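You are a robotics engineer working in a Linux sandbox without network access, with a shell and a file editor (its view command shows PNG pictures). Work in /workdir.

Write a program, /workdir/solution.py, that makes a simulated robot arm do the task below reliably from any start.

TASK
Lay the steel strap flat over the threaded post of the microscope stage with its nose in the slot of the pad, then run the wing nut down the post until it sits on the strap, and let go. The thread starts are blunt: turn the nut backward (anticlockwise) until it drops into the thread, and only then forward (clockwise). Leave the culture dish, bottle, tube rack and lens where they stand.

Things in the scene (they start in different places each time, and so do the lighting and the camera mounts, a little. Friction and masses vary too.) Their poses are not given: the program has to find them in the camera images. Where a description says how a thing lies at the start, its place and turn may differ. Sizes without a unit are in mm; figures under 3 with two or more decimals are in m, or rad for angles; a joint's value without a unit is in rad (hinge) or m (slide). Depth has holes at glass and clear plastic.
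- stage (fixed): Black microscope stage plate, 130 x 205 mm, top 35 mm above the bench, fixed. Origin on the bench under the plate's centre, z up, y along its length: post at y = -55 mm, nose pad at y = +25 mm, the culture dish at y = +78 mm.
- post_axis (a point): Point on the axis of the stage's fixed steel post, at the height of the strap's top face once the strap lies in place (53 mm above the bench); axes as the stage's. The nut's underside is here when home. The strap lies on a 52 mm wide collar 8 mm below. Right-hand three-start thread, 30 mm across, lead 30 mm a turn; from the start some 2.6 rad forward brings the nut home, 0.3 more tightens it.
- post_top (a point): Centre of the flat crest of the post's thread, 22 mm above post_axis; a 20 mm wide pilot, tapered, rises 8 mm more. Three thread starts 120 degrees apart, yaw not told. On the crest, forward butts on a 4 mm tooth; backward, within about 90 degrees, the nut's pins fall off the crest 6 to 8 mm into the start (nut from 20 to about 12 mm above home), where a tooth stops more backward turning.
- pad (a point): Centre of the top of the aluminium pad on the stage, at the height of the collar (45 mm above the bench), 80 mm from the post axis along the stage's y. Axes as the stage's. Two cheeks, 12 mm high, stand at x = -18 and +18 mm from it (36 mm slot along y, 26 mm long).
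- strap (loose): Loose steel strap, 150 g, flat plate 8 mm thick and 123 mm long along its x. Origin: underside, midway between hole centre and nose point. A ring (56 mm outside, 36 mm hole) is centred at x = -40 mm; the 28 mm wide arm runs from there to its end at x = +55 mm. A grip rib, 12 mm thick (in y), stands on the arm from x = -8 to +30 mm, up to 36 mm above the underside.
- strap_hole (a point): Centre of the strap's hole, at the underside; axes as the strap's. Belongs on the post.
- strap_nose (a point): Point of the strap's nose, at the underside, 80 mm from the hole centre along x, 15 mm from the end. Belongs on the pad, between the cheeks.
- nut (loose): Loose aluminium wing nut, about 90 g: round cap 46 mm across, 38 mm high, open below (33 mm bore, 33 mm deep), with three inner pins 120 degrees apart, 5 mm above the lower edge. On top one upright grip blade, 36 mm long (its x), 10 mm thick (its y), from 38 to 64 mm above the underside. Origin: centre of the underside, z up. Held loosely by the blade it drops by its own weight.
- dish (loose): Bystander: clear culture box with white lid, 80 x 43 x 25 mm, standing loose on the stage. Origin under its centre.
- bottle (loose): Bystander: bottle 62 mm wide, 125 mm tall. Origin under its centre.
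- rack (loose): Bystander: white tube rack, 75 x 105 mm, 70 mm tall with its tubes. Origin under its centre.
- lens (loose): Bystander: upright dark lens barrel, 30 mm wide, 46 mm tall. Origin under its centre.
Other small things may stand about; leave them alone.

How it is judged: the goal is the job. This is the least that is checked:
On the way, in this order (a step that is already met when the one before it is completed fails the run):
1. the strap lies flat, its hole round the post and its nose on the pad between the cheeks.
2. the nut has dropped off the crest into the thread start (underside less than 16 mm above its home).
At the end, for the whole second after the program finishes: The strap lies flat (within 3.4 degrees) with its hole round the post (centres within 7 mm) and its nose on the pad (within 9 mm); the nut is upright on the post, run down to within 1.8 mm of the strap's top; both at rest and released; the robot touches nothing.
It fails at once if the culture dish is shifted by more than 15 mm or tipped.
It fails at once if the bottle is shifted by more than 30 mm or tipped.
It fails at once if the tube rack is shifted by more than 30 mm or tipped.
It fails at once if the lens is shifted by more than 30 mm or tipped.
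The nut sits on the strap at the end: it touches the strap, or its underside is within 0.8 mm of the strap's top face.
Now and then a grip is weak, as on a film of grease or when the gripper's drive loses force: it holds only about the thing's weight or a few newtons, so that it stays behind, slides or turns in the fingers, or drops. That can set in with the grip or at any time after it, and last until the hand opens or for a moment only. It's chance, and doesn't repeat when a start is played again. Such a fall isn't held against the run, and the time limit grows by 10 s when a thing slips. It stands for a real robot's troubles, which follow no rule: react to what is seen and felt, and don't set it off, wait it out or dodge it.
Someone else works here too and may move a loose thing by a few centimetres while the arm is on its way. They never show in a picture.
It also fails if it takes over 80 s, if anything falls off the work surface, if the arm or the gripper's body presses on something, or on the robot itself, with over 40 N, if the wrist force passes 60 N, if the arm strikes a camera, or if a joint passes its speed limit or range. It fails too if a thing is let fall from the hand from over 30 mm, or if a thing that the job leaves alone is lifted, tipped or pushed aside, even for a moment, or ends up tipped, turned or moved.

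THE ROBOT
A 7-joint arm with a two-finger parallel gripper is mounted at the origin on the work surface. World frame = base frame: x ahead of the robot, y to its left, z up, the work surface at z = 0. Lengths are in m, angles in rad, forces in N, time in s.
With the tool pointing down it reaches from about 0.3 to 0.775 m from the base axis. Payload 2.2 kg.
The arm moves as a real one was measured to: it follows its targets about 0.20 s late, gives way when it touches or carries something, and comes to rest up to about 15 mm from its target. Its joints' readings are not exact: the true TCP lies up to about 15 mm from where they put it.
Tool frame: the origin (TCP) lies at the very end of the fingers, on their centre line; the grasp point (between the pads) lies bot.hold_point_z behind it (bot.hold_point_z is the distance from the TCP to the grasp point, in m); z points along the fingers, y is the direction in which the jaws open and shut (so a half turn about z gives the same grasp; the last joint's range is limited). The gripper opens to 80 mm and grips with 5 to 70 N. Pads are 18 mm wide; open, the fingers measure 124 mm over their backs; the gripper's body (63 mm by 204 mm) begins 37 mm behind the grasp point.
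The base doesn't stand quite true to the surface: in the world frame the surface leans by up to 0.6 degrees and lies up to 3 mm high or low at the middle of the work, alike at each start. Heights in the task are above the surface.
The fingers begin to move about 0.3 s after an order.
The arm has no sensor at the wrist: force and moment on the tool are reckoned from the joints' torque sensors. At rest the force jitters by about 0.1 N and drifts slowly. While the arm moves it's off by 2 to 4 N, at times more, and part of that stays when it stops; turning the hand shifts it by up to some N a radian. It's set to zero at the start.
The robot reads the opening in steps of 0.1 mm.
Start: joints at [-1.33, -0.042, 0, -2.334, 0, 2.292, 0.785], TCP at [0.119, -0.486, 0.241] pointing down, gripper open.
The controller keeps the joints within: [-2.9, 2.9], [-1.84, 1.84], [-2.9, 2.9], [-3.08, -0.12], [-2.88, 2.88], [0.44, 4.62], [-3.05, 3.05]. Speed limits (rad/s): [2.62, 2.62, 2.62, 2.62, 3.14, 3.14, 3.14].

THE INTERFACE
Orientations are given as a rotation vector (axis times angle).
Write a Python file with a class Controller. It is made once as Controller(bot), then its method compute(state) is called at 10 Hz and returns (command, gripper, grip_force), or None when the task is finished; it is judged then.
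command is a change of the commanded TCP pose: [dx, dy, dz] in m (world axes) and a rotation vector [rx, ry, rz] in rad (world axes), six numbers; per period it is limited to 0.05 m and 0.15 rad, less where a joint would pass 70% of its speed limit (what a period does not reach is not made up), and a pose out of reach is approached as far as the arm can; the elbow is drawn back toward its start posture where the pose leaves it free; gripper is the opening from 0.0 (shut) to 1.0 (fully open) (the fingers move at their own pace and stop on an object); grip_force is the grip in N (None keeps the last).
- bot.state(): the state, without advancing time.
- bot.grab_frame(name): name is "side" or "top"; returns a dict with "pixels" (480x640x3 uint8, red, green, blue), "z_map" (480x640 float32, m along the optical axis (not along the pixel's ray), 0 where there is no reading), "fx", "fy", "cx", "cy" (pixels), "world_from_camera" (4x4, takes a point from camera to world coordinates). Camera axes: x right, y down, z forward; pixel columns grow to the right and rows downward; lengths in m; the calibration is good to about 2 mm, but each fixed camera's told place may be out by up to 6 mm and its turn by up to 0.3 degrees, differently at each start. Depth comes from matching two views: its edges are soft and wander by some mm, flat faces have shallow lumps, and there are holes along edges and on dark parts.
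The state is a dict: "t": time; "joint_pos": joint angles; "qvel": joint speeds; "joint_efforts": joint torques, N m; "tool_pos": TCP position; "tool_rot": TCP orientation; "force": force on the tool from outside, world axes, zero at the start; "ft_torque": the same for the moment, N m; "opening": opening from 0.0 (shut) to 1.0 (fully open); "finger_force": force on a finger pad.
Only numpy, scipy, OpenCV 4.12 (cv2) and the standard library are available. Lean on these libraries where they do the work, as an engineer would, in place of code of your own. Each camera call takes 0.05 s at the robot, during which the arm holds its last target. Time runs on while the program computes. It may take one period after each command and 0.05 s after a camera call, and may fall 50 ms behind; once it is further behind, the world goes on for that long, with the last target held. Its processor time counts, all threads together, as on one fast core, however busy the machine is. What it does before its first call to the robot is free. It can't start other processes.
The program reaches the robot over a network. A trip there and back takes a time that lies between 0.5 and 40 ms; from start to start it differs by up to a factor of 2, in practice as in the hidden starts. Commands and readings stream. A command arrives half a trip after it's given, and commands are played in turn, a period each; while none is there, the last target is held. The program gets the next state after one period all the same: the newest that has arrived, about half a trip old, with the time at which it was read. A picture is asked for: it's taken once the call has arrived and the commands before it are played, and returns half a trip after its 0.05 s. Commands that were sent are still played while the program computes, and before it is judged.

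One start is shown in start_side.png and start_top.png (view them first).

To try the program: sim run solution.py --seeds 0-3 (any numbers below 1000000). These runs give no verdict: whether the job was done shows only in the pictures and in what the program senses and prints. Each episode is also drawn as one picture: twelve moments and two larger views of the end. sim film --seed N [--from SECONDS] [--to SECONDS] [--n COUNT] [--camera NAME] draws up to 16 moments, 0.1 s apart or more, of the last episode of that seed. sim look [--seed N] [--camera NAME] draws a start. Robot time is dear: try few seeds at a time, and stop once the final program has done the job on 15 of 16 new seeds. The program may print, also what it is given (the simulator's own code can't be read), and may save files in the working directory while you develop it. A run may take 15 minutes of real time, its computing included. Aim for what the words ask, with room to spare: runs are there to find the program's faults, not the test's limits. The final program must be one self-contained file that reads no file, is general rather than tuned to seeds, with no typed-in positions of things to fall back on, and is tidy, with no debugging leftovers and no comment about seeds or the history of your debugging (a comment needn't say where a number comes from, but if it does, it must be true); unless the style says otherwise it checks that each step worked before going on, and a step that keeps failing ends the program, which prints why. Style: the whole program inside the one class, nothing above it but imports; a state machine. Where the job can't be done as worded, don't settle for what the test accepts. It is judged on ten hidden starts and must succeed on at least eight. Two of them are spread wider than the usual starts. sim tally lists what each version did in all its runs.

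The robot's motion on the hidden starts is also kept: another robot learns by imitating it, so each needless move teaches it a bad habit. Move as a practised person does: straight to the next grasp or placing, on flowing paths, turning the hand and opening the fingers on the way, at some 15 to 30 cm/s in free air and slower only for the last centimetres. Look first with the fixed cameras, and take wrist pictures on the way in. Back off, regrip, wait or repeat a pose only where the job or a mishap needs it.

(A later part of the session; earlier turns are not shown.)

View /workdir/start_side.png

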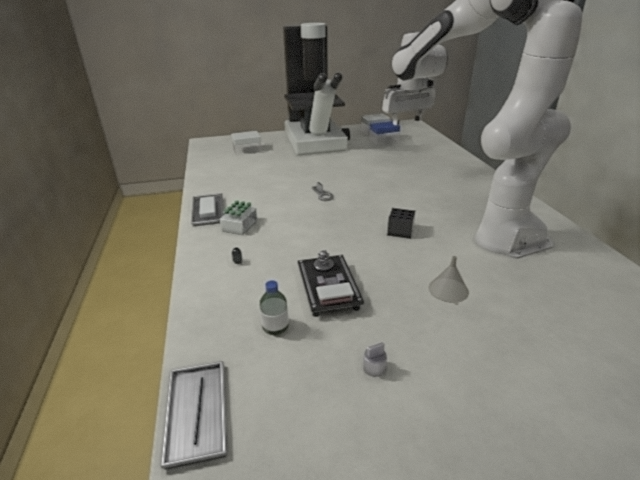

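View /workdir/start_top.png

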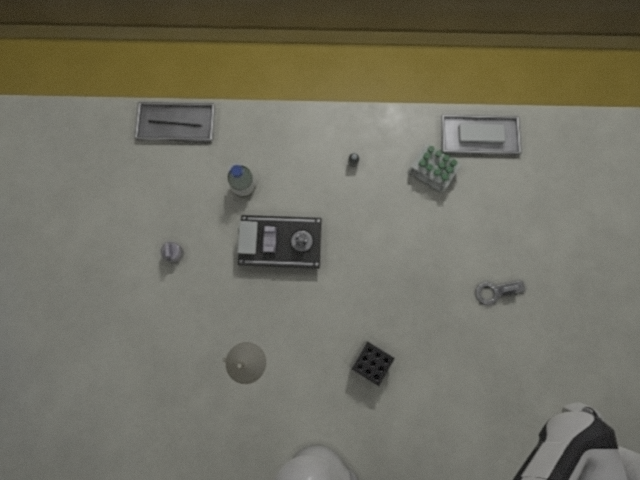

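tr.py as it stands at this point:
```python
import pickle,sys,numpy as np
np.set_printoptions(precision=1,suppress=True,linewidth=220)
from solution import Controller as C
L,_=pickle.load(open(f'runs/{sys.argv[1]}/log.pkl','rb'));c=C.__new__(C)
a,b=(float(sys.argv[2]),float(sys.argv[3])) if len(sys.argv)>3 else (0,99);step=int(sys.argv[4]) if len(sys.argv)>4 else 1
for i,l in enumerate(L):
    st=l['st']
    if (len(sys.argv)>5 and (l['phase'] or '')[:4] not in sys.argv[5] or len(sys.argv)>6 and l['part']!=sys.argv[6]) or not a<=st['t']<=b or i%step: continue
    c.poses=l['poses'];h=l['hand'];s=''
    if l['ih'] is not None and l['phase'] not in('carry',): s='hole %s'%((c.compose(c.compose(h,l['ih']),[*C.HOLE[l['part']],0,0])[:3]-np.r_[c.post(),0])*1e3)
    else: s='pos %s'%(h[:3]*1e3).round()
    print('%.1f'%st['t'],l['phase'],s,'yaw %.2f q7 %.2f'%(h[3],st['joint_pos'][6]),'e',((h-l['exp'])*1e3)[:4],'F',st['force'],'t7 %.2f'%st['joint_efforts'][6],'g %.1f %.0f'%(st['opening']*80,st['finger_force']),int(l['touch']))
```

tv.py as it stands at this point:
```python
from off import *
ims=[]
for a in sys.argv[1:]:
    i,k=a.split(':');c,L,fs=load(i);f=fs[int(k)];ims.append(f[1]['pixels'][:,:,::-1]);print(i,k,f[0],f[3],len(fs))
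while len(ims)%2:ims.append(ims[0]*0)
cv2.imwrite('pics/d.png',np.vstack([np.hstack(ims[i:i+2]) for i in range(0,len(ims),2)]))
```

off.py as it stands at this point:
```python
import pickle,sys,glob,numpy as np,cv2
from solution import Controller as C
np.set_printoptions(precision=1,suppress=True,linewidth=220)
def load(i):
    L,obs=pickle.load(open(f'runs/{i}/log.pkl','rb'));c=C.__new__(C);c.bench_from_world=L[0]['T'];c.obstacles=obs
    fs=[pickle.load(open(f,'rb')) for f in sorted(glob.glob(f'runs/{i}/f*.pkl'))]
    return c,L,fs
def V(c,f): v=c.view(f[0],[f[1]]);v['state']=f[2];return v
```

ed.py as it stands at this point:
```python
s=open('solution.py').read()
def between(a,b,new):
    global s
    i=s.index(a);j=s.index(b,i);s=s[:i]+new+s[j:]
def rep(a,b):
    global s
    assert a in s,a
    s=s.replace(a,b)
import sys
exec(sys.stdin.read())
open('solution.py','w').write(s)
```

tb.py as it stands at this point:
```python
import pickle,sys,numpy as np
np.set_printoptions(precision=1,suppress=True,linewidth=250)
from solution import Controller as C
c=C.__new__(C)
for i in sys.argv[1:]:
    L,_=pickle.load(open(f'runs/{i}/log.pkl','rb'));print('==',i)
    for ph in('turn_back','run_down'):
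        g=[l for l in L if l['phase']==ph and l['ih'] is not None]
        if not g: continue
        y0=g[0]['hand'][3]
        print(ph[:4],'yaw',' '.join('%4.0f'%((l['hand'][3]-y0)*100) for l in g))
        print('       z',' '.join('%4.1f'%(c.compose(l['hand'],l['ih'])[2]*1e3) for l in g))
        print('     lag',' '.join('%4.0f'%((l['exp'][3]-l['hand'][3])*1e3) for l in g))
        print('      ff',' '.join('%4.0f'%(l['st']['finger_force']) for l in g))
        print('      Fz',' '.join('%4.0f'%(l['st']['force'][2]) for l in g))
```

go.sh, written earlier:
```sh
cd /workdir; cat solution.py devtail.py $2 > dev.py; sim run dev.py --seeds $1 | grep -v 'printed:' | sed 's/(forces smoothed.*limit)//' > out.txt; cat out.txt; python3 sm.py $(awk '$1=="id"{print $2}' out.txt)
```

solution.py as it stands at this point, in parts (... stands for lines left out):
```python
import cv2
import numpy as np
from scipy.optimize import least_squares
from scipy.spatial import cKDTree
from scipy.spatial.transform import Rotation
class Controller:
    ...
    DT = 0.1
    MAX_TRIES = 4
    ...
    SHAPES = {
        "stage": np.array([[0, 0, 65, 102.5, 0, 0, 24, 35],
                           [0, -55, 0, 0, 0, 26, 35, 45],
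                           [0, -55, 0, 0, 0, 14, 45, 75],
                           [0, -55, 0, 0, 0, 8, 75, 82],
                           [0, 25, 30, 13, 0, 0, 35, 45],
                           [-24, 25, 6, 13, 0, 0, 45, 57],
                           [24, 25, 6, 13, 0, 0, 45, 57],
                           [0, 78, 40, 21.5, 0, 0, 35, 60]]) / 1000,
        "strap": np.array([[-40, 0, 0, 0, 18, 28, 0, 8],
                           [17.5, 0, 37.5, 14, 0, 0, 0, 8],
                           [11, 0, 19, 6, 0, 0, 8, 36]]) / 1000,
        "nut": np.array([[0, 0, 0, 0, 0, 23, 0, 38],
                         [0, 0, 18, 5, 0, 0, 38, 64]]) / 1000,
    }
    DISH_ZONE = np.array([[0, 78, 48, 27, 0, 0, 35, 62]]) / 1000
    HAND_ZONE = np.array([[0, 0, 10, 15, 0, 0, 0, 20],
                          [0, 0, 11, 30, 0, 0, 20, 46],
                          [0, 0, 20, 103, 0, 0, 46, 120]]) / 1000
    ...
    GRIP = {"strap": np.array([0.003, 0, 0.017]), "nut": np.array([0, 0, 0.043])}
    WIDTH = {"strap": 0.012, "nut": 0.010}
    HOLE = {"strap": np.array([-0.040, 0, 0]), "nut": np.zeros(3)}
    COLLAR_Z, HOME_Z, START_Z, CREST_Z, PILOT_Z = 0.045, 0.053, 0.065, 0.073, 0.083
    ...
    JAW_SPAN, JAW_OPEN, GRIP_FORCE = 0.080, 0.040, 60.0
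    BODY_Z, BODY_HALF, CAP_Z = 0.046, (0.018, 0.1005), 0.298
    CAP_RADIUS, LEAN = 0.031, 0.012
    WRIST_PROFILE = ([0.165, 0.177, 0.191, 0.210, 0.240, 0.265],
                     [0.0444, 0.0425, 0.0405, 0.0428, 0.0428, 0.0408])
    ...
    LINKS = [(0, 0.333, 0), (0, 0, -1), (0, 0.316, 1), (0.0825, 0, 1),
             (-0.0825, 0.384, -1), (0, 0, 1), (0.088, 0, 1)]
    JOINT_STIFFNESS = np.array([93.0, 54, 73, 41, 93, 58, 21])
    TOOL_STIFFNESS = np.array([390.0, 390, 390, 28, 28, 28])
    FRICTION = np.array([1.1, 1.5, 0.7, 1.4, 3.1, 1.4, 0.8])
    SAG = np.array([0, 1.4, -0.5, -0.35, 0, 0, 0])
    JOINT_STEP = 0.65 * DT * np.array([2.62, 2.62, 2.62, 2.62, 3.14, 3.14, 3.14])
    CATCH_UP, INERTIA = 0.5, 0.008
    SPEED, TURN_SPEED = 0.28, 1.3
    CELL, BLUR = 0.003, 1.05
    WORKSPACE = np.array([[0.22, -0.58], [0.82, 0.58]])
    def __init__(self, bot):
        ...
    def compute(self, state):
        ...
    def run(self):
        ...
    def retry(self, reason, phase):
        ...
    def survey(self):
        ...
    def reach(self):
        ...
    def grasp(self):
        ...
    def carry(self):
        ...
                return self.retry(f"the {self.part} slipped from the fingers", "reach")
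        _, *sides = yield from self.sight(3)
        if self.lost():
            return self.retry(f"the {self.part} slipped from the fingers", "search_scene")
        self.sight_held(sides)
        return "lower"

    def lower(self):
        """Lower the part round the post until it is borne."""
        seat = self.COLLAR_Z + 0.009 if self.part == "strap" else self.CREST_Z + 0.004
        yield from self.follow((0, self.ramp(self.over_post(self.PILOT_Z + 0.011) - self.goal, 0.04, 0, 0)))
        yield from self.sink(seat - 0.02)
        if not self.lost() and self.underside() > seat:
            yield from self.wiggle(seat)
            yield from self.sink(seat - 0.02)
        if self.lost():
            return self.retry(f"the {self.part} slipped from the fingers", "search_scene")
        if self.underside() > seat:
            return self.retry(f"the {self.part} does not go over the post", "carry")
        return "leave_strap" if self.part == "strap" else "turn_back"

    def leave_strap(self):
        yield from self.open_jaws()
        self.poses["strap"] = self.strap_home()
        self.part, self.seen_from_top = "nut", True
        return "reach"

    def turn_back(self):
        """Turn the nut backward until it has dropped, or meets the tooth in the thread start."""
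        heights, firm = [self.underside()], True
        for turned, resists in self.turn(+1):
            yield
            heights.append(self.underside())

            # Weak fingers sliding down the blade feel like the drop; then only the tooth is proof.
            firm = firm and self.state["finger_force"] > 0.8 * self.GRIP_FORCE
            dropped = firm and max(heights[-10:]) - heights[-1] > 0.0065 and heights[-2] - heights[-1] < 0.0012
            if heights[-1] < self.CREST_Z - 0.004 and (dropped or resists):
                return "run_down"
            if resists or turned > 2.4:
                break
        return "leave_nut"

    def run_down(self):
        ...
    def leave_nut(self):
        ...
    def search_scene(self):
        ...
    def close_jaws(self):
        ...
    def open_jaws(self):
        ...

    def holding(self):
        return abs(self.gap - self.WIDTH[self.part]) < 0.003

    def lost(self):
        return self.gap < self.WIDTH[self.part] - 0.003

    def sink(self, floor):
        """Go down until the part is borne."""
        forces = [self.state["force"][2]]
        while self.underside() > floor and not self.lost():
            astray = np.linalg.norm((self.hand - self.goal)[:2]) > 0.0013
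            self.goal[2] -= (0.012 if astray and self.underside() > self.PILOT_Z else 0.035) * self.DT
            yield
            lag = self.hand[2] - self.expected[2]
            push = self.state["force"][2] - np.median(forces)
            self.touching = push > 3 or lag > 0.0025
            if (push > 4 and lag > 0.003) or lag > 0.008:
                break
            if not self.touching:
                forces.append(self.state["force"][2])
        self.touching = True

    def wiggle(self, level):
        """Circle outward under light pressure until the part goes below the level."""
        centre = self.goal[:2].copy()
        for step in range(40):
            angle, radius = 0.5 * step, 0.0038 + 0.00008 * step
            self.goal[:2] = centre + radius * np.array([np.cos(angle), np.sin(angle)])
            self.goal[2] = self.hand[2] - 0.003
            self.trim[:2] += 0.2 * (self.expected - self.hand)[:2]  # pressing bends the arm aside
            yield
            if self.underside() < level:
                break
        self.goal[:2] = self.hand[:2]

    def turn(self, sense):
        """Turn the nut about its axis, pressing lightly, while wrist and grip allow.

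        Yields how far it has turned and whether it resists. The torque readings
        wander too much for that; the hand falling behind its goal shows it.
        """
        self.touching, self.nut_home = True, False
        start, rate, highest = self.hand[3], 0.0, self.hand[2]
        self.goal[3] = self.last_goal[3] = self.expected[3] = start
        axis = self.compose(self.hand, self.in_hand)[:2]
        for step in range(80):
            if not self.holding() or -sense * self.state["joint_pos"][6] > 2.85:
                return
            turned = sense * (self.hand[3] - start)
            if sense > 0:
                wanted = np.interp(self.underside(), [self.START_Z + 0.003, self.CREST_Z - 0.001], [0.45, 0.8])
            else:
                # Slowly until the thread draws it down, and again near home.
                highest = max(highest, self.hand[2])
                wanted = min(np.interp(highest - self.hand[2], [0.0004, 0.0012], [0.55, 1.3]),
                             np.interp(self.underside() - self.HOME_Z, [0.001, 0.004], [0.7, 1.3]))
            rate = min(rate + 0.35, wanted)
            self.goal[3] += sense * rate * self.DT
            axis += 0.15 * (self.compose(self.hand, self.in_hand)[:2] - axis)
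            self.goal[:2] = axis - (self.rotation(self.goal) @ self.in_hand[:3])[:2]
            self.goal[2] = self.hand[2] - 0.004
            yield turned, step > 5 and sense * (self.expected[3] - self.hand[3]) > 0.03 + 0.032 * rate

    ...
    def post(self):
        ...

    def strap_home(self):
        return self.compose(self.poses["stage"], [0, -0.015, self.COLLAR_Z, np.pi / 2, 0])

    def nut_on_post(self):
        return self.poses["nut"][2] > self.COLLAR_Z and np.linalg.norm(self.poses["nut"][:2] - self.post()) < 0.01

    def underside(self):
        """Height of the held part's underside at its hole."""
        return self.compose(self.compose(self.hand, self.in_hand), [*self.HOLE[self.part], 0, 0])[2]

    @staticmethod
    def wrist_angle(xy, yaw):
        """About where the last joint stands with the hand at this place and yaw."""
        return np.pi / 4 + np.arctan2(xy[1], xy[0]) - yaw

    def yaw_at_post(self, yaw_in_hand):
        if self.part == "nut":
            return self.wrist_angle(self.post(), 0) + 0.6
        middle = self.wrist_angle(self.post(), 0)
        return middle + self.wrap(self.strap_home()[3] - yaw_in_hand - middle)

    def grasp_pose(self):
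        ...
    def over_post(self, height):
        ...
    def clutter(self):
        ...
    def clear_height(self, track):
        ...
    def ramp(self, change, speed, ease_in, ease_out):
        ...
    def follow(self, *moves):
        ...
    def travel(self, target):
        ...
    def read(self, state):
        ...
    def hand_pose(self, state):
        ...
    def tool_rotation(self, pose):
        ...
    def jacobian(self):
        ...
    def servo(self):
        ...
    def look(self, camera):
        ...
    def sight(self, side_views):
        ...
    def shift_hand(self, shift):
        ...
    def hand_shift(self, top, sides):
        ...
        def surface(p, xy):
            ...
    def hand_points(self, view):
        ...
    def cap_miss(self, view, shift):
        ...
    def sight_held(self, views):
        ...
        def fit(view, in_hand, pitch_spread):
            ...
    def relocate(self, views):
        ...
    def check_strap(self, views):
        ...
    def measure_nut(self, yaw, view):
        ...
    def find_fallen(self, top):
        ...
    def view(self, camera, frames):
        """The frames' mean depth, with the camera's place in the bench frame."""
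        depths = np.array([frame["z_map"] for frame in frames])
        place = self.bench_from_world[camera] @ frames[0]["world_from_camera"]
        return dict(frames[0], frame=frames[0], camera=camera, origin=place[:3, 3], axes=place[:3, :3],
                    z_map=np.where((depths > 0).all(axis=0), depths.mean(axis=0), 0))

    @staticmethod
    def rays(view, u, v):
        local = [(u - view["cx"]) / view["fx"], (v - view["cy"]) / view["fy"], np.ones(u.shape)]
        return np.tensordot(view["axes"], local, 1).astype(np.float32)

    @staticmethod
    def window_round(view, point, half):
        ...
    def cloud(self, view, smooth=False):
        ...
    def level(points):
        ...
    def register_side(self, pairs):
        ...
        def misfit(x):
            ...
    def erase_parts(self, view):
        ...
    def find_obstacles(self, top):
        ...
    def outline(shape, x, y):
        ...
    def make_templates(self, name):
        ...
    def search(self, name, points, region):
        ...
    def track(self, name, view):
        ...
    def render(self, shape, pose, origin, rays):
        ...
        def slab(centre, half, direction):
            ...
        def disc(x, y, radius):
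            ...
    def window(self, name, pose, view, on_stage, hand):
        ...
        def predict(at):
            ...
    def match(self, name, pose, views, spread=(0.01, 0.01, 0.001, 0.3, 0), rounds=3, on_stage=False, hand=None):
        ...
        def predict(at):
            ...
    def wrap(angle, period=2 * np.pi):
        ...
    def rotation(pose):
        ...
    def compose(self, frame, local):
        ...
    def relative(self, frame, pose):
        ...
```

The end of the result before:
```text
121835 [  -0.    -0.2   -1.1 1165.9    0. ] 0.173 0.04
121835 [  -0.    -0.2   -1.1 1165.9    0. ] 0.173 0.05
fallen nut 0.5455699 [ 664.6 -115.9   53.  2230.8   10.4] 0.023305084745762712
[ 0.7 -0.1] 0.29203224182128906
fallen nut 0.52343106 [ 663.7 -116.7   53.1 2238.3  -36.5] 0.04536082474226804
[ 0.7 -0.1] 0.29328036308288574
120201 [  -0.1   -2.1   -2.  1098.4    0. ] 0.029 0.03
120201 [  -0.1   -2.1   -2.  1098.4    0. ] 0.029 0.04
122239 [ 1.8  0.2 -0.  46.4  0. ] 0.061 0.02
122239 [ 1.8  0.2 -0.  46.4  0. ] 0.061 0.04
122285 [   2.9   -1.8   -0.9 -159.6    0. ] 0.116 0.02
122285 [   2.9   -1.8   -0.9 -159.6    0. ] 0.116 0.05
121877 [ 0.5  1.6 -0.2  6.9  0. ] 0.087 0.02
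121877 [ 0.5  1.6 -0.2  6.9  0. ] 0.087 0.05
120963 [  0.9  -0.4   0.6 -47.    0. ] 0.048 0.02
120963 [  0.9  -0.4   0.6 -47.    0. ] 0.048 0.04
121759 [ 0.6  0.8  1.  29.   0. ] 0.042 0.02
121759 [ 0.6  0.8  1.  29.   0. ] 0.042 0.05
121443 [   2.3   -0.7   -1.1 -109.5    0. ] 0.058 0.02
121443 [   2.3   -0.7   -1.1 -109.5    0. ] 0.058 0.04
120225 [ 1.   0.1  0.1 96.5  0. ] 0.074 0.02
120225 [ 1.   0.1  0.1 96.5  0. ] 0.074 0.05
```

```bash
cd /workdir && cat > f3.py <<'E'

FAULTS=[('drop','strap','lower',lambda s:s.n>1),((-0.002,0.002),'nut','lower',lambda s:s.n>1),('cut','nut','run_down',lambda s:s.n>12)]
E
cat > f4.py <<'E'

FAULTS=[('soft','strap','carry',lambda s:s.n>3),('soft','nut','lower',lambda s:s.n>1)]
E
cat > f5.py <<'E'

FAULTS=[('drop','strap','carry',lambda s:s.n>5 and s.dist()<.08),('drop','nut','lower',lambda s:s.n>2)]
E
for p in "3 24-25" "4 26" "5 27"; do set -- $p; cat f$1.py inj.py > x.py; bash go.sh $2 x.py | grep -vE 'first|second|held' | cut -c1-330; done
```

```text
seed 24: ran (35.39 s, 1.59 s of it while the program computed)
  peaks : {'wrist_N': 13.69, 'joint_speed': 0.4}; upsets: ['strap was moved 35 mm at 2.5 s']
    reloc 0.99975795 0.7169017 0.013966480446927373 [-32.7 -14.   -1.1 -13.7   0. ]
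    9.9 INJECT drop strap lower
    10.8 s: the strap slipped from the fingers; trying again.
    strap [-0.5  0.6  0.7 13.5  6.6] 0.009933774834437087
    fallen nut 0.57756793 [ 468.5  340.8    0.  2243.4    0. ] 0.007009345794392523
    reloc 0.9192539 0.8988237 0.01272984441301273 [ 0.9  0.7 -1.2 61.6  0. ]
    21.9 INJECT (-0.002, 0.002) nut lower
    25.9 INJECT cut nut run_down
    nut [   2.     0.2   -0.8 1208.9    0. ] 0.02158273381294964 False
    27.2 s: the nut is not run down tight; trying again.
    nut [ 2.   0.5 -1.4 61.9  0. ] 0.024691358024691357 True
    Done: the nut sits on the strap.
    id 120503
seed 25: ran (36.72 s, 1.62 s of it while the program computed)
  peaks : {'wrist_N': 12.94, 'joint_speed': 0.44}
    reloc 0.96402913 0.9269203 0.0 [ 1.2  1.9  0.1 -9.3  0. ]
    11.3 INJECT drop strap lower
    12.1 s: the strap slipped from the fingers; trying again.
    strap [ -1.9  -0.4   0.5  22.7 -21.5] 0.0037313432835820895
    fallen nut 0.5546067 [ 572.2 -257.1    0.  2310.1    0. ] 0.0024509803921568627
    reloc 0.8769642 0.89045954 0.011363636363636364 [   0.6   -0.9    0.4 2994.6    0. ]
    23.4 INJECT (-0.002, 0.002) nut lower
    27.1 INJECT cut nut run_down
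    nut [  -0.2   -1.2    0.1 1043.6    0. ] 0.06984126984126984 False
    28.4 s: the nut is not run down tight; trying again.
    nut [ -0.8  -1.5   0.3 161.9   0. ] 0.09907120743034056 True
    Done: the nut sits on the strap.
    id 121982
seed 24 drawn, picture: /workdir/pics/film_33_24.png
seed 25 drawn, picture: /workdir/pics/film_33_25.png
2 run
== 120503
reach@0.0 grasp@4.2 carry@6.0 lower@9.8 search_scene@10.8 reach@13.3 grasp@17.3 carry@18.8 lower@21.8 turn_back@23.6 run_down@24.7 leave_nut@26.0 reach@27.2 grasp@29.8 run_down@31.4 leave_nut@32.6 None@33.8
   lower strap at84 [ 1.1 -0.9 90.1] end [ 1.1 -0.9 90.1] turn 0.01 dF [1.3 1.5 2.2] off [-11.    6.7  -7.7] grip 0 gap 16.0
   lower nut at84 [-0.1  0.6 84.5] end [-0.3  0.7 72.5] turn -0.00 dF [2.8 2.5 5.9] off [-12.8   9.1  -8.5] grip 60 gap 9.6
   turn_back nut at84  end [-0.9  1.6 64.7] turn 0.53 dF [ 5.4  1.6 12.4] off [-12.8   9.1  -8.5] grip 60 gap 9.6
   run_down nut at84  end [ 0.3  1.6 61.8] turn -0.75 dF [3.7 3.3 6.4] off [-12.8   9.1  -8.5] grip 60 gap 9.6
   run_down nut at84  end [-0.1  0.3 51.9] turn -0.43 dF [ 8.   3.5 10.9] off [-11.6   6.5  -8.7] grip 59 gap 10.0
== 121982
reach@0.0 grasp@5.7 carry@7.8 lower@11.2 search_scene@12.1 reach@15.0 grasp@18.9 carry@20.5 lower@23.3 turn_back@25.0 run_down@25.9 leave_nut@27.2 reach@28.4 grasp@30.8 run_down@32.4 leave_nut@33.9 None@35.1
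   lower strap at84 [ 1.  -0.1 88.3] end [ 1.  -0.1 88.3] turn -0.00 dF [2.5 1.5 2.5] off [-11.5   1.1  -9. ] grip 0 gap 16.0
   lower nut at84 [ 0.6  1.7 83.7] end [-0.4  0.8 64.3] turn -0.00 dF [2.6 2.1 7.3] off [-13.    4.   -9.2] grip 60 gap 9.6
   turn_back nut at84  end [-0.7  1.3 65. ] turn 0.21 dF [5.7 1.3 8.2] off [-13.    4.   -9.2] grip 60 gap 9.8
   run_down nut at84  end [-0.2  1.  62.6] turn -0.66 dF [6.7 2.4 7. ] off [-13.    4.   -9.2] grip 59 gap 10.5
   run_down nut at84  end [ 0.6 -0.2 52.9] turn -0.59 dF [8.3 3.2 8.7] off [-11.7   1.3  -9.3] grip 60 gap 9.7
seed 26: ran (31.52 s, 1.15 s of it while the program computed)
  peaks : {'wrist_N': 9.67, 'joint_speed': 0.58}
    reloc 0.9757853 0.896025 0.00749063670411985 [-0.3  0.2  0.4 38.1  0. ]
    7.7 INJECT soft strap carry
    strap [ 2.8  2.1  0.5 11.5  0.2] 0.02865761689291101
    reloc 0.9012184 0.8606608 0.0226628895184136 [-0.3 -0.8 -0.3 90.6  0. ]
    21.0 INJECT soft nut lower
    nut [ 1.4 -2.8  1.7 11.   0. ] 0.08630952380952381 False
    24.3 s: the nut is not run down tight; trying again.
    nut [ 1.  -1.8 -0.6  0.5  0. ] 0.03146853146853147 True
    Done: the nut sits on the strap.
    id 122115
seed 26 drawn, picture: /workdir/pics/film_34_26.png
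1 run
== 122115
reach@0.0 grasp@5.7 carry@7.4 lower@11.0 leave_strap@13.6 reach@14.1 grasp@16.4 carry@18.0 lower@20.9 turn_back@22.3 leave_nut@23.2 reach@24.3 grasp@26.2 run_down@27.8 leave_nut@28.8 None@30.0
   lower strap at84 [-0.9  1.3 84.5] end [ 0.5  0.2 51.3] turn -0.01 dF [1.4 3.  3.7] off [-13.2  -0.7  -7.8] grip 5 gap 11.9
   lower nut at84 [-0.1 -0.3 83.1] end [ 1.1 -1.  68.7] turn 0.00 dF [2.2 2.7 6.3] off [-12.2   0.4  -8.2] grip 5 gap 10.0
   turn_back nut at84  end [ 3.5  0.3 69.3] turn 0.28 dF [2.7 1.6 6. ] off [-12.2   0.4  -8.2] grip 5 gap 12.6
   run_down nut at84  end [ 1.8  0.  54.5] turn -0.32 dF [3.6 2.3 4.1] off [-11.9   0.7  -8.4] grip 60 gap 9.6
seed 27: ran (51.5 s, 1.57 s of it while the program computed)
  peaks : {'wrist_N': 11.82, 'joint_speed': 0.49}; upsets: ['strap was moved 32 mm at 2.4 s']
    reloc 0.9438115 0.79923654 0.015267175572519083 [-25.2  20.7   0.4 -26.3   0. ]
    8.2 INJECT drop strap carry
    9.7 s: the strap slipped from the fingers; trying again.
    strap [-1.4  0.5 -0.4 71.9 -4.5] 0.005121638924455826
    fallen nut 0.51350677 [ 517.3  363.8    0.  1839.8    0. ] 0.00684931506849315
    reloc 0.9473262 0.90122044 0.006016847172081829 [-1.9  0.8 -0.9 21.7  0. ]
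    22.7 INJECT drop nut lower
    27.9 s: the nut does not go over the post; trying again.
    35.5 s: the nut does not go over the post; trying again.
    42.9 s: the nut does not go over the post; trying again.
    Giving up: the nut does not go over the post.
    id 121898
seed 27 drawn, picture: /workdir/pics/film_35_27.png
1 run
== 121898
reach@0.0 grasp@4.2 carry@6.0 search_scene@9.7 reach@12.6 grasp@16.9 carry@18.5 lower@22.5 carry@27.9 lower@29.7 carry@35.5 lower@37.3 carry@42.9 lower@44.8 None@50.2
   lower nut at84 [ 0.7 -0.2 85.5] end [ 0.7 -0.2 85.5] turn 0.01 dF [3.8 3.6 7.7] off [-1.8 -2.8 -7.4] grip 0 gap 14.0
   lower nut at84 [-0.9 -0.  83.6] end [ 1.  -0.4 78.8] turn 0.00 dF [6.8 6.1 7.3] off [-1.7 -2.8 -7.4] grip 60 gap 9.6
   lower nut at84 [-0.3 -0.6 84.9] end [ 0.8 -1.8 78.2] turn -0.00 dF [4.7 6.4 8.9] off [-1.9 -2.9 -6.8] grip 60 gap 9.6
   lower nut at84 [-0.3  0.2 85.6] end [ 0.8 -0.9 78.2] turn -0.00 dF [4.4 6.3 8.8] off [-1.8 -3.  -6.5] grip 60 gap 9.6
```

```bash
cd /workdir && grep -E 'first|second|held|s:' out.txt; python3 tr.py 121898 22.4 24.2 1 | cut -c1-120; python3 tv.py 121898:-1 >/dev/null; python3 - <<'E'
import sys;sys.argv=['']
from off import *
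c,L,fs=load(121898);print([(j,f[0],f[3],round(f[2]['t'],1)) for j,f in enumerate(fs)])
E
```

```text
  peaks : {'wrist_N': 11.82, 'joint_speed': 0.49}; upsets: ['strap was moved 32 mm at 2.4 s']
    9.7 s: the strap slipped from the fingers; trying again.
    first [-0.5  0.1  0.1  0.  -0. ] 0.0804953560371517
    held [   0.7    0.   -42.5 3141.6    1.1] [ 0.6 -0.1  0.9]
    27.9 s: the nut does not go over the post; trying again.
    first [-2.   0.3 -6.2  0.  -0. ] 0.09408602150537634
    held [  -1.     0.   -48.3 3141.6    1.1] [ 0.9 -0.  -2.4]
    35.5 s: the nut does not go over the post; trying again.
    first [ 1.1  1.4 -1.  -0.   0. ] 0.03856749311294766
    held [  -0.7    0.   -49.3 3141.6    1.1] [ 0.4  1.  -1.3]
    42.9 s: the nut does not go over the post; trying again.
    first [ 0.1  0.7 -1.5  0.   0. ] 0.07122507122507123
    held [  -0.5    0.   -49.8 3141.6    1.1] [ 0.5  0.8 -1.7]
22.5 lower hole [  0.6   5.9 109.2] yaw 1.38 q7 -0.54 e [-0.5  2.8  1.  -3.4] F [-6.6  4.6 -1.1] t7 -0.14 g 9.6 60 0
22.6 lower hole [  0.7   5.4 108.2] yaw 1.39 q7 -0.54 e [-0.4  2.3  0.6 -2.1] F [-6.9  5.3 -1.2] t7 -0.14 g 9.6 60 0
22.7 lower hole [  0.9   4.  106.6] yaw 1.39 q7 -0.55 e [-0.   1.3  0.9  0.4] F [-7.4  5.1 -0.8] t7 -0.12 g 9.6 60 0
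22.8 lower hole [  1.    2.  103.9] yaw 1.39 q7 -0.55 e [ 0.3 -0.1  0.8  2.4] F [-7.   5.  -1.1] t7 -0.13 g 9.6 60 0
22.9 lower hole [  1.1   0.8 100.5] yaw 1.39 q7 -0.55 e [ 0.6 -0.6  0.3  3.3] F [-6.7  5.3 -1.1] t7 -0.13 g 9.6 60 0
23.0 lower hole [ 0.9  0.3 96.8] yaw 1.39 q7 -0.55 e [ 0.6 -0.4 -0.3  3.4] F [-6.5  5.1 -1.8] t7 -0.15 g 9.6 60 0
23.1 lower hole [ 0.6 -0.2 93.6] yaw 1.39 q7 -0.55 e [ 0.5 -0.5 -1.4  2.8] F [-5.9  5.  -1.2] t7 0.07 g 12.1 0 0
23.2 lower hole [ 0.7 -0.6 91.9] yaw 1.39 q7 -0.55 e [ 0.6 -0.7 -0.3  2.7] F [-5.7  5.  -0.1] t7 0.30 g 13.8 0 0
23.3 lower hole [ 0.7 -0.6 89.4] yaw 1.39 q7 -0.55 e [ 0.7 -0.5  0.4  3.9] F [-6.   5.6  0.1] t7 0.45 g 14.0 0 0
23.4 lower hole [ 0.4  0.1 86.3] yaw 1.39 q7 -0.55 e [0.4 0.3 0.7 5.9] F [-6.2  6.4  0.5] t7 0.24 g 11.3 0 0
23.5 lower hole [ 0.7  0.  85.5] yaw 1.39 q7 -0.55 e [0.7 0.2 3.3 5.2] F [-7.6  6.7  5.1] t7 -0.04 g 9.6 60 1
23.6 lower hole [ 0.7  0.1 85.5] yaw 1.39 q7 -0.55 e [0.8 0.2 6.7 2.7] F [-7.7  6.3  5.7] t7 -0.14 g 9.6 60 1
23.7 lower hole [ 1.   0.1 85.7] yaw 1.39 q7 -0.56 e [-0.9  0.1  5.1  0.9] F [-8.9  6.5  1.3] t7 -0.15 g 9.6 60 1
23.8 lower hole [ 0.9  0.3 85.8] yaw 1.39 q7 -0.56 e [-1.7 -0.7  4.2 -0.9] F [-7.8  5.6  1.9] t7 0.15 g 9.6 60 1
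23.9 lower hole [ 0.8  0.3 85.6] yaw 1.39 q7 -0.56 e [-1.6 -1.8  3.5 -1.8] F [-7.4  5.   4.2] t7 0.35 g 9.6 60 1
24.0 lower hole [ 0.8  0.4 85.6] yaw 1.39 q7 -0.56 e [-0.5 -2.7  3.2 -2.6] F [-7.7  4.7  2.5] t7 0.37 g 9.6 60 1
24.1 lower hole [ 0.8  0.4 85.7] yaw 1.39 q7 -0.56 e [ 1.  -3.   3.2 -2.8] F [-7.5  4.9  2.2] t7 0.09 g 9.6 60 1
[(0, 'top', 'survey', 0.1), (1, 'top', 'survey', 0.2), (2, 'side', 'survey', 0.2), (3, 'side', 'survey', 0.3), (4, 'top', 'reach', 3.7), (5, 'side', 'reach', 3.9), (6, 'side', 'reach', 4.1), (7, 'top', 'carry', 8.9), (8, 'side', 'carry', 9.1), (9, 'side', 'carry', 9.3), (10, 'side', 'carry', 9.5), (11, 'top', 'search_scene', 12.7), (12, 'top', 'search_scene', 12.8), (13, 'top', 'reach', 16.3), (14, 'side', 'reach', 16.5), (15, 'side', 'reach', 16.7), (16, 'top', 'carry', 21.8), (17, 'side', 'carry', 22.0), (18, 'side', 'carry', 22.2), (19, 'side', 'carry', 22.4), (20, 'top', 'carry', 28.9), (21, 'side', 'carry', 29.1), (22, 'side', 'carry', 29.3), (23, 'side', 'carry', 29.5), (24, 'top', 'carry', 36.6), (25, 'side', 'carry', 36.8), (26, 'side', 'carry', 37.0), (27, 'side', 'carry', 37.1), (28, 'top', 'carry', 44.0), (29, 'side', 'carry', 44.2), (30, 'side', 'carry', 44.4), (31, 'side', 'carry', 44.6)]
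```

```bash
cd /workdir && python3 ed.py <<'E'
between('    def lower(self):','    def leave_strap','''    def lower(self):
        """Lower the part round the post until it is borne."""
        seat = self.COLLAR_Z + 0.009 if self.part == "strap" else self.PILOT_Z - 0.0015
        yield from self.follow((0, self.ramp(self.over_post(self.PILOT_Z + 0.011) - self.goal, 0.04, 0, 0)))
        yield from self.sink()
        if not self.lost() and seat < self.underside() < self.PILOT_Z + 0.003:
            yield from self.wiggle()
        if self.lost():
            return self.retry(f"the {self.part} slipped from the fingers", "search_scene")
        if self.underside() > seat:
            return self.retry(f"the {self.part} does not go over the post", "carry")
        return "leave_strap" if self.part == "strap" else "turn_back"

''')
rep('''            if resists or turned > 2.4:
                break
''','''            if resists or turned > 2.5:
                break

            # By now its pins have left the top of any tooth, so it is the rim that has caught.
            if turned > 0.7 and heights[-1] > self.CREST_Z + 0.0035:
                return "turn_back" if (yield from self.wiggle()) else "leave_nut"
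''')
rep('''    def sink(self, floor):
        """Go down until the part is borne."""
        forces = [self.state["force"][2]]
        while self.underside() > floor and not self.lost():''','''    def sink(self):
        """Go down until the part is borne."""
        forces = [self.state["force"][2]]
        floor = (self.COLLAR_Z if self.part == "strap" else self.START_Z) - 0.01
        while self.underside() > floor and not self.lost():''')
between('    def wiggle','    def turn(','''    def wiggle(self):
        """Circle round the post's axis under light pressure. If the part gives, sink it and return True."""
        centre, level = self.hand[:2] + self.post() - self.hole()[:2], self.underside() - 0.0015
        for step in range(40):
            angle, radius = 0.5 * step, 0.0038 + 0.00008 * step
            self.goal[:2] = centre + radius * np.array([np.cos(angle), np.sin(angle)])
            self.goal[2] = self.hand[2] - 0.003
            self.trim[:2] += 0.2 * (self.expected - self.hand)[:2]  # pressing bends the arm aside
            yield
            if self.underside() < level:
                self.goal[:2] = self.hand[:2]
                yield from self.sink()
                return True
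        return False

''')
between('    def underside','    @staticmethod\n    def wrist_angle','''    def hole(self):
        """The centre of the held part's hole, at its underside."""
        return self.compose(self.compose(self.hand, self.in_hand), [*self.HOLE[self.part], 0, 0])[:3]

    def underside(self):
        return self.hole()[2]

''')
rep('''        axis = self.compose(self.hand, self.in_hand)[:2]
''','''        axis = self.hole()[:2]
''')
rep('(self.compose(self.hand, self.in_hand)[:2] - axis)','(self.hole()[:2] - axis)')
rep('self.wrist_angle(self.post(), 0) + 0.6','self.wrist_angle(self.post(), 0) + 0.45')
E
cat > f6.py <<'E'

FAULTS=[((0.002,-0.0025),'nut','lower',lambda s:s.n>1),((0.0,0.005),'strap','lower',lambda s:s.n>1)]
E
cat > f7.py <<'E'

FAULTS=[((-0.003,-0.001),'nut','lower',lambda s:s.n>1),((-0.005,0.0),'strap','lower',lambda s:s.n>1)]
E
for p in "6 20-21" "7 28" "5 27"; do set -- $p; cat f$1.py inj.py > x.py; bash go.sh $2 x.py | grep -vE 'first|second|held|reloc' | cut -c1-330; done
```

```text
seed 20: ran (39.78 s, 0.97 s of it while the program computed)
  peaks : {'wrist_N': 8.09, 'joint_speed': 0.38}; upsets: ['strap was moved 26 mm at 2.2 s']
    9.8 INJECT (0.0, 0.005) strap lower
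    11.3 s: the strap does not go over the post; trying again.
    strap [ 2.4 -0.1 -0.6 20.2 28.9] 0.05391743892165122
    22.9 INJECT (0.002, -0.0025) nut lower
    nut [  0.9  -0.2  -0.8 962.    0. ] 0.156794425087108 False
    30.4 s: the nut is not run down tight; trying again.
    nut [ 0.7 -1.4 -1.3 48.7  0. ] 0.13087248322147652 True
    Done: the nut sits on the strap.
    id 121835
seed 21: ran (32.51 s, 1.07 s of it while the program computed)
  peaks : {'wrist_N': 10.14, 'joint_speed': 0.38}
    9.3 INJECT (0.0, 0.005) strap lower
    strap [ 1.  -3.   0.3 15.8 26.9] 0.037360890302066775
    20.7 INJECT (0.002, -0.0025) nut lower
    nut [   1.    -1.8   -2.8 -183.3    0. ] 0.08482142857142858 True
    Done: the nut sits on the strap.
    id 120201
seed 20 drawn, picture: /workdir/pics/film_37_20.png
seed 21 drawn, picture: /workdir/pics/film_37_21.png
2 run
== 121835
reach@0.0 grasp@3.9 carry@5.7 lower@9.7 carry@11.3 lower@13.1 leave_strap@15.3 reach@15.8 grasp@18.2 carry@19.8 lower@22.9 turn_back@24.4 leave_nut@29.1 reach@30.4 grasp@33.7 run_down@35.3 leave_nut@36.9 None@38.1
   lower strap at84 [-0.3 -0.3 85.4] end [ 2.3  1.3 76.1] turn -0.00 dF [4.3 1.9 8.5] off [-6.4  0.3 -8.2] grip 60 gap 11.5
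   lower strap at84 [ 0.1 -0.4 84.8] end [ 0.2 -0.1 47.9] turn -0.00 dF [2.4 1.4 6.8] off [-6.  -4.9 -7.9] grip 60 gap 11.5
   lower nut at84 [-0.2  0.4 85. ] end [ 0.7  1.3 80.4] turn 0.00 dF [1.  1.3 4.5] off [-5.2 -7.2 -7.5] grip 60 gap 9.6
   turn_back nut at84  end [-1.7 -3.5 72.3] turn 2.42 dF [13.7 10.9  6.8] off [-5.2 -7.2 -7.5] grip 8 gap 9.8
   run_down nut at84  end [ 0.4 -0.7 51.8] turn -0.64 dF [11.7  4.1  3.2] off [-7.  -5.4 -6.7] grip 60 gap 9.6
== 120201
reach@0.0 grasp@3.7 carry@5.4 lower@9.2 leave_strap@11.6 reach@12.1 grasp@15.3 carry@16.9 lower@20.6 turn_back@22.9 run_down@25.3 leave_nut@29.7 None@30.9
   lower strap at84 [ 0.  -1.3 84.8] end [ 0.5 -0.4 46.1] turn 0.00 dF [2.  2.5 5.6] off [-2.  11.1 -9.3] grip 60 gap 11.5
   lower nut at84 [ 0.2  1.5 84.4] end [ 1.7  0.4 69. ] turn 0.00 dF [1.8 2.2 4.5] off [ -0.8   4.8 -10. ] grip 32 gap 9.7
   turn_back nut at84  end [ 0.9 -4.  59.2] turn 0.88 dF [5.8 1.6 8.7] off [ -0.8   4.8 -10. ] grip 31 gap 11.4
   run_down nut at84  end [ 0.9 -3.3 46.6] turn -3.08 dF [8.6 3.2 6.4] off [ -0.8   4.8 -10. ] grip 57 gap 12.1
seed 28: ran (36.81 s, 1.38 s of it while the program computed)
  peaks : {'wrist_N': 7.65, 'joint_speed': 0.51}
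    6.4 s: the strap slipped from the fingers; trying again.
    13.4 INJECT (-0.005, 0.0) strap lower
    strap [ 0.8 -2.5  0.2 18.7 -4.5] 0.03897944720056697
    26.8 INJECT (-0.003, -0.001) nut lower
    nut [   2.     1.1   -0.2 -167.9    0. ] 0.06550218340611354 True
    Done: the nut sits on the strap.
    id 122015
seed 28 drawn, picture: /workdir/pics/film_38_28.png
1 run
== 122015
reach@0.0 grasp@4.2 carry@5.9 reach@6.4 grasp@7.8 carry@9.6 lower@13.3 leave_strap@18.5 reach@19.0 grasp@21.9 carry@23.5 lower@26.7 turn_back@28.3 run_down@31.0 leave_nut@34.0 None@35.2
   lower strap at84 [-0.6  0.2 83.7] end [-5.3 -3.5 44.3] turn -0.01 dF [ 6.4  3.4 17.8] off [-14.3   6.3  -9.3] grip 60 gap 11.5
   lower nut at84 [-0.  -0.6 84.4] end [ 0.3 -0.3 76.8] turn -0.00 dF [1.9 1.7 8.6] off [-11.8   5.1  -8.5] grip 60 gap 9.6
   turn_back nut at84  end [-2.1 -0.2 66. ] turn 1.84 dF [6.  4.7 8. ] off [-11.8   5.1  -8.5] grip 60 gap 9.6
   run_down nut at84  end [-1.4  0.  53.4] turn -2.80 dF [5.3 3.6 6.8] off [-11.8   5.1  -8.5] grip 60 gap 9.6
seed 27: ran (34.24 s, 1.62 s of it while the program computed)
  peaks : {'wrist_N': 8.16, 'joint_speed': 0.48}; upsets: ['strap was moved 32 mm at 2.5 s']
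    8.3 INJECT drop strap carry
    9.8 s: the strap slipped from the fingers; trying again.
    strap [-2.  -1.2  0.1 -8.5  2.1] 0.002509410288582183
    fallen nut 0.49597707 [ 518.   363.8    0.  1809.3    0. ] 0.0025
    23.1 INJECT drop nut lower
    24.4 s: the nut does not go over the post; trying again.
    nut [-1.7  1.1 -0.1 73.1  0. ] 0.10459183673469388 True
    Done: the nut sits on the strap.
    id 121898
seed 27 drawn, picture: /workdir/pics/film_39_27.png
1 run
== 121898
reach@0.0 grasp@4.3 carry@6.1 search_scene@9.8 reach@12.7 grasp@17.9 carry@19.5 lower@22.9 carry@24.4 lower@26.1 turn_back@27.3 run_down@28.6 leave_nut@31.4 None@32.6
   lower nut at84 [ 0.9  2.9 88.4] end [ 0.9  2.9 88.4] turn 0.00 dF [1.9 1.9 5.5] off [-1.8 -2.  -7.4] grip 0 gap 14.0
   lower nut at84 [-0.9  0.1 84.1] end [ 0.2  0.  74.6] turn -0.00 dF [1.6 1.9 5.8] off [-2.1 -2.8 -7.3] grip 60 gap 9.2
   turn_back nut at84  end [-0.8 -0.8 67.4] turn 0.71 dF [3.6 3.7 9. ] off [-2.1 -2.8 -7.3] grip 60 gap 9.2
   run_down nut at84  end [-1.8 -1.6 54.9] turn -2.71 dF [12.5  4.   8.1] off [-2.1 -2.8 -7.3] grip 60 gap 9.2
```

```bash
cd /workdir && python3 tr.py 121835 10.4 11.4 1 | cut -c1-120; python3 tr.py 121835 24.2 29.2 2 | cut -c1-120; python3 tr.py 122015 14.4 18.6 2 | cut -c1-120; python3 tb.py 120201 122015
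```

```text
10.4 lower hole [-0.  -0.5 88.8] yaw 1.60 q7 -0.83 e [-0.1 -0.7 -0.1  0.6] F [  1.4 -11.9  -0.9] t7 -1.58 g 11.5 60 0
10.6 lower hole [-0.3 -0.3 85.4] yaw 1.60 q7 -0.83 e [-0.3 -0.4 -0.1  0.9] F [  1.6 -12.1  -1.5] t7 -1.60 g 11.5 60 0
10.7 lower hole [-0.3 -0.1 81.7] yaw 1.60 q7 -0.84 e [-0.4 -0.2 -0.5  1.1] F [  1.6 -11.7  -1.3] t7 -1.55 g 11.5 60 0
10.8 lower hole [ 0.3 -0.1 80.1] yaw 1.60 q7 -0.84 e [ 0.2 -0.2  1.4  0.8] F [  0.7 -11.7   3.8] t7 -1.62 g 11.5 60 1
10.8 lower hole [ 0.8 -0.2 80. ] yaw 1.60 q7 -0.84 e [ 0.7 -0.2  4.7  0.4] F [  0.1 -11.7   3.9] t7 -1.62 g 11.5 60 1
10.9 lower hole [ 1.   0.2 78.8] yaw 1.60 q7 -0.84 e [1.  0.2 7.  0.4] F [  1.2 -11.3  -0.1] t7 -1.58 g 11.5 60 1
11.1 lower hole [ 1.5  0.7 76.7] yaw 1.60 q7 -0.85 e [-0.4  0.7  2.3  0.7] F [ -1.4 -11.9  -1.4] t7 -1.77 g 11.5 60 1
11.2 lower hole [ 3.1  1.  78.2] yaw 1.60 q7 -0.85 e [ 0.6  0.   3.2 -1.6] F [ -1.5 -13.2   0.3] t7 -1.66 g 11.5 60 1
11.2 lower hole [ 2.3  1.3 76.1] yaw 1.60 q7 -0.85 e [ 0.3  0.5  2.4 -2.3] F [ -2.1 -12.5   7. ] t7 -1.77 g 11.5 60 1
11.3 carry pos [666. -72.  93.] yaw 1.60 q7 -0.85 e [ 0.8  0.5  4.9 -2.5] F [ -2.  -12.3   7.4] t7 -1.76 g 11.5 60 0
24.4 lower hole [ 0.7  1.3 80.4] yaw 1.06 q7 -0.46 e [ 0.6  1.2  4.2 -0.3] F [ -1.8 -11.9   3. ] t7 -1.08 g 9.6 60 1
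24.6 turn_back hole [ 1.5  1.3 79.9] yaw 1.06 q7 -0.46 e [ 1.4  1.1 10.7  0.2] F [ -3.6 -11.3   6.7] t7 -0.85 g 9.6 60 1
24.8 turn_back hole [ 2.3  2.1 80.6] yaw 1.09 q7 -0.49 e [  1.5   1.1   6.3 -28.5] F [ -1.7 -12.5   0.3] t7 -1.52 g 9.6 
24.9 turn_back hole [ 2.5  1.8 80.5] yaw 1.22 q7 -0.60 e [  1.3   0.6   4.5 -32.8] F [ -1.6 -11.8   1.7] t7 -1.46 g 9.6 
25.1 turn_back hole [ 2.7  1.5 80.4] yaw 1.38 q7 -0.74 e [  1.2   0.2   4.1 -30.1] F [ -0.2 -11.5   1.5] t7 -1.44 g 9.6 
25.4 turn_back hole [ 3.3  1.7 80.5] yaw 1.54 q7 -0.89 e [  1.5   0.3   4.1 -28.9] F [  1.1 -12.1   1.6] t7 -1.55 g 9.6 
25.6 turn_back hole [ 4.1  1.9 80.5] yaw 1.70 q7 -1.04 e [  1.9   0.5   4.  -28.4] F [  1.9 -12.3   1.6] t7 -1.64 g 9.6 
25.8 turn_back hole [ 4.1  2.2 79.9] yaw 1.86 q7 -1.19 e [  1.5   0.7   3.5 -28.2] F [  3.3 -11.7   0.5] t7 -1.62 g 9.8 
25.9 turn_back hole [ 4.2  2.4 79.4] yaw 2.00 q7 -1.33 e [ 1.   1.5  2.7 -5.6] F [  4.  -12.2   1.5] t7 -1.65 g 9.8 8 1
26.1 turn_back hole [ 4.2  2.  79.2] yaw 2.03 q7 -1.36 e [ 1.6 -0.5  2.7 -7.9] F [  4.  -13.    1.5] t7 -1.74 g 9.8 8 1
26.4 turn_back hole [ 3.5  2.5 78.8] yaw 2.03 q7 -1.36 e [  3.7  -1.1   2.5 -14.4] F [  5.  -13.1   2.6] t7 -1.87 g 9.6 
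26.6 turn_back hole [ 0.8  1.9 78.7] yaw 2.04 q7 -1.37 e [ 3.9  0.   2.8 -3.9] F [  5.1 -11.7   1.8] t7 -1.76 g 9.6 60 1
26.8 turn_back hole [-1.4 -2.4 77.9] yaw 2.05 q7 -1.38 e [ 1.9 -0.8  2.1  1.2] F [  4.8 -11.7   0.3] t7 -1.71 g 9.6 60 0
26.9 turn_back hole [-1.6 -1.4 76. ] yaw 2.05 q7 -1.38 e [-0.2 -1.   4.7  0. ] F [  4.1 -12.    5.8] t7 -1.39 g 9.6 60 1
27.1 turn_back hole [-1.3 -1.6 76.2] yaw 2.05 q7 -1.39 e [ -0.1  -0.7   6.1 -13.7] F [  4.2 -11.6   2.6] t7 -1.87 g 9.6 
27.4 turn_back hole [-1.3 -1.9 76.2] yaw 2.14 q7 -1.48 e [  0.1  -0.4   4.6 -30.8] F [  5.2 -11.5   3.6] t7 -1.75 g 9.6 
27.6 turn_back hole [-1.2 -1.8 76.2] yaw 2.29 q7 -1.62 e [  0.1  -0.1   4.1 -30.5] F [  5.7 -10.1   2.1] t7 -1.65 g 9.6 
27.8 turn_back hole [-1.3 -1.4 76. ] yaw 2.44 q7 -1.78 e [  0.1   0.3   3.8 -31.9] F [ 7.2 -8.6  0.4] t7 -1.50 g 9.6 60 
27.9 turn_back hole [-2.2 -2.4 73.3] yaw 2.60 q7 -1.93 e [ -0.8  -0.9   1.2 -30.9] F [ 8.5 -8.9 -0.2] t7 -1.52 g 9.6 60 
28.1 turn_back hole [-2.1 -3.  72.2] yaw 2.76 q7 -2.08 e [ -0.7  -1.3   1.9 -30.5] F [ 9.1 -8.   2.2] t7 -1.63 g 9.6 60 
28.4 turn_back hole [-1.9 -2.6 72.2] yaw 2.92 q7 -2.23 e [ -0.4  -0.7   3.5 -30.4] F [10.  -7.2  3.6] t7 -1.69 g 9.6 60 
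28.6 turn_back hole [-1.8 -2.7 72.2] yaw 3.08 q7 -2.39 e [ -0.2  -0.5   3.9 -30.2] F [ 8.5 -4.2  3.2] t7 -1.43 g 9.6 60 
28.8 turn_back hole [-1.8 -3.  72.2] yaw 3.24 q7 -2.54 e [ -0.1  -0.7   4.  -30.2] F [ 7.1 -4.   3.5] t7 -1.27 g 9.6 60 
28.9 turn_back hole [-1.7 -3.4 72.3] yaw 3.40 q7 -2.70 e [ -0.1  -1.    4.1 -30.3] F [ 7.  -2.5  3.5] t7 -1.24 g 9.6 60 
29.1 leave_nut hole [-1.8 -3.6 72. ] yaw 3.57 q7 -2.85 e [ -0.1  -1.    3.7 -29.6] F [ 7.9 -1.2  1.7] t7 -1.14 g 9.6 60 
14.5 lower hole [-0.6  0.2 83.7] yaw -2.13 q7 3.01 e [-0.5  0.2 -0.9 -1.8] F [-1.1  0.1  0.5] t7 -0.47 g 11.5 60 0
14.7 lower hole [-0.7  0.6 77.8] yaw -2.13 q7 3.00 e [-0.6  0.6 -0.6 -2.2] F [-2.3 -0.2  1.3] t7 -0.44 g 11.5 60 0
14.9 lower hole [-0.2  0.6 76.9] yaw -2.13 q7 3.00 e [-0.1  0.5  5.4 -2.1] F [-3.1 -0.8  5.6] t7 -0.46 g 11.5 60 1
15.1 lower hole [ 1.2  0.2 77.9] yaw -2.13 q7 3.00 e [-0.6  0.1  7.  -2.7] F [-2.1  0.3 -0. ] t7 -0.28 g 11.5 60 1
15.3 lower hole [ 2.1  0.5 77.3] yaw -2.13 q7 3.00 e [-0.2 -1.8  3.7 -6.1] F [-0.5 -0.7  5.6] t7 0.15 g 11.5 60 1
15.5 lower hole [ 1.8  2.9 77.8] yaw -2.13 q7 3.00 e [ 2.  -0.6  3.  -4.2] F [-0.6  0.4  3.6] t7 -0.39 g 11.5 60 1
15.7 lower hole [ 1.4  2.7 77.9] yaw -2.13 q7 3.00 e [ 4.4  0.8  3.1 -3.6] F [-1.   0.3  3. ] t7 -0.45 g 11.5 60 1
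15.9 lower hole [ 1.3  0.6 77.6] yaw -2.13 q7 2.99 e [ 4.5  2.1  2.8 -2.5] F [-1.   0.8  2.7] t7 -0.48 g 11.5 60 1
16.1 lower hole [ 1.8 -2.2 77.7] yaw -2.13 q7 2.99 e [ 2.2  1.4  3.1 -3.1] F [-1.1  0.5  3.1] t7 -0.48 g 11.5 60 1
16.3 lower hole [ 1.8 -3.1 77.8] yaw -2.13 q7 2.99 e [-1.2 -0.7  3.2 -3.8] F [-0.7  0.1  1.4] t7 -0.00 g 11.5 60 1
16.5 lower hole [ 1.  -0.  77.9] yaw -2.12 q7 2.99 e [-2.9 -1.2  2.9  1.9] F [-0.2 -0.2  0.8] t7 0.35 g 11.5 60 1
16.7 lower hole [ 0.4  4.1 77.8] yaw -2.12 q7 2.99 e [-0.9  0.3  2.9  3.8] F [ 0.5 -1.3  2.3] t7 -0.02 g 11.5 60 1
16.9 lower hole [-0.7  3.5 77.8] yaw -2.12 q7 2.99 e [2.1 0.5 3.1 0.8] F [ 0.4 -0.3  1.7] t7 -0.31 g 11.5 60 1
17.1 lower hole [-3.7 -0.7 76.3] yaw -2.13 q7 2.98 e [ 0.6  0.1  1.4 -1.7] F [ 0.   0.1 -1.3] t7 -0.39 g 11.5 60 1
17.3 lower hole [-4.  -3.9 75.3] yaw -2.13 q7 2.97 e [-2.2  0.2  1.3 -5.3] F [-1.4  1.4 -0.6] t7 -0.51 g 11.5 60 1
17.5 lower hole [-4.5 -3.9 73.4] yaw -2.13 q7 2.97 e [-2.7  0.3  2.  -5.5] F [ 0.4 -0.1  1.8] t7 -0.05 g 11.5 60 0
17.7 lower hole [-5.5 -3.8 68.5] yaw -2.13 q7 2.97 e [-2.   0.2  3.1 -8. ] F [-0.8 -0.   0.4] t7 -0.34 g 11.5 60 1
17.9 lower hole [-5.4 -3.7 60. ] yaw -2.13 q7 2.97 e [-1.6  0.3  1.3 -5.3] F [-0.6  0.4  0.7] t7 -0.36 g 11.5 60 0
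18.1 lower hole [-5.6 -3.6 51.4] yaw -2.13 q7 2.96 e [-1.7  0.3 -0.3 -3.2] F [-0.3  1.5  0.6] t7 -0.50 g 11.5 60 0
18.3 lower hole [-6.1 -3.7 44.4] yaw -2.13 q7 2.96 e [-2.2  0.3 -0.4 -2.4] F [-5.6  0.6 16.5] t7 -0.43 g 11.5 60 1
18.5 leave_strap hole [-5.  -3.4 44.2] yaw -2.13 q7 2.96 e [-1.1  0.5  6.5 -2.8] F [-1.3  0.9  5.7] t7 -0.45 g 11.5 60 1
== 120201
turn yaw    0   -0    0    2    6   11   15   20   24   29   33   38   42   47   51   56   60   65   69   73   77   81   85   88
       z 65.9 66.0 66.4 66.7 66.2 66.2 66.1 66.0 65.7 64.9 63.9 62.3 60.6 59.1 58.3 58.4 58.5 58.7 58.9 58.9 59.0 59.1 59.1 59.2
     lag    0    0   15   24   24   21   20   18   17   16   16   16   16   16   17   18   18   20   24   29   32   35   40   53
      ff   32   32   31   32   32   32   32   32   32   32   32   32   32   32   33   32   32   33   32   32   32   32   60   65
      Fz    7    7    0    1    4    4    4    2    1    2    0    0    0   -1    2    4    6    7    8    6    4    3    6    5
run_ yaw    0    3    4   -1   -8  -14  -19  -24  -29  -34  -40  -46  -53  -62  -73  -85  -98 -110 -122 -134 -144 -153 -161 -168 -175 -182 -189 -196 -203 -210 -217 -224 -231 -238 -245 -252 -259 -266 -273 -280 -287 -294 -301 -308
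       z 59.3 59.3 59.3 59.2 59.2 59.1 58.9 58.9 58.9 58.7 58.4 58.2 58.0 57.6 57.1 56.5 56.0 55.3 54.8 54.1 53.7 53.2 52.9 52.4 52.0 51.7 51.3 51.0 50.6 50.2 49.9 49.6 49.2 48.9 48.5 48.1 47.8 47.5 47.1 46.8 46.6 46.6 46.6 46.6
     lag    0  -33  -57  -40  -16  -13  -17  -20  -21  -21  -21  -25  -36  -45  -51  -52  -53  -49  -45  -40  -35  -30  -28  -28  -28  -28  -28  -28  -28  -28  -28  -28  -28  -28  -28  -28  -28  -28  -28  -28  -29  -29  -29  -29
      ff   69   74   73   64   58   57   58   60   59   59   59   59   59   59   59   59   59   59   59   59   59   59   59   59   59   59   59   59   59   59   59   59   59   59   59   59   59   59   59   59   59   59   60   60
      Fz    4    3    4    5    7    6    6    6    2    2    1    2    2    1    1    1    2    1    2    3    1    3    1    0    1    1    1    2    2    2    2    1    2    2    2    1    2    2    1    2    3    2    2    3
== 122015
turn yaw    0    0    1    4   10   17   25   32   40   48   56   64   72   80   88   96  104  112  120  128  136  144  152  160  168  176  184
       z 76.8 76.7 77.2 77.0 76.9 76.9 76.6 76.6 76.5 76.2 75.7 75.1 75.1 75.1 75.1 75.2 75.1 75.1 75.0 74.9 74.7 72.7 72.5 71.6 69.6 67.8 66.0
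     lag    0   -1    7   16   22   23   23   24   24   24   23   23   23   23   23   22   23   23   23   23   23   23   23   22   22   21   16
      ff   60   60   60   60   60   60   60   60   60   60   60   60   60   60   60   60   60   60   60   60   60   60   60   60   60   60   60
      Fz    8    9    2    5    5    4    4    4    3    4    3    5    5    5    4    4    5    5    4    4    3    4    1    1    1    1    1
run_ yaw    0    5    6    1   -6  -12  -18  -26  -35  -47  -59  -72  -85  -98 -111 -124 -137 -150 -163 -176 -189 -202 -215 -227 -239 -249 -258 -266 -273 -280
       z 65.7 65.6 65.6 65.5 65.1 64.8 64.4 64.2 63.7 63.4 62.9 62.5 62.0 61.6 60.9 60.2 59.7 59.0 58.2 57.6 56.8 56.1 55.4 54.8 54.2 53.7 53.5 53.4 53.4 53.4
     lag    0  -49  -75  -60  -41  -30  -28  -35  -43  -45  -44  -44  -43  -43  -43  -42  -42  -42  -42  -42  -42  -42  -42  -37  -33  -29  -25  -24  -24  -24
      ff   60   60   60   60   60   60   60   60   60   60   60   60   60   60   60   60   60   60   60   60   60   60   60   60   60   60   60   60   60   60
      Fz    1    6    5    2    4    6    7    6    6    5    4    3    2    2    3    1    0    1    1    1    2    3    3    2    2    3    2    3    2    2
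```

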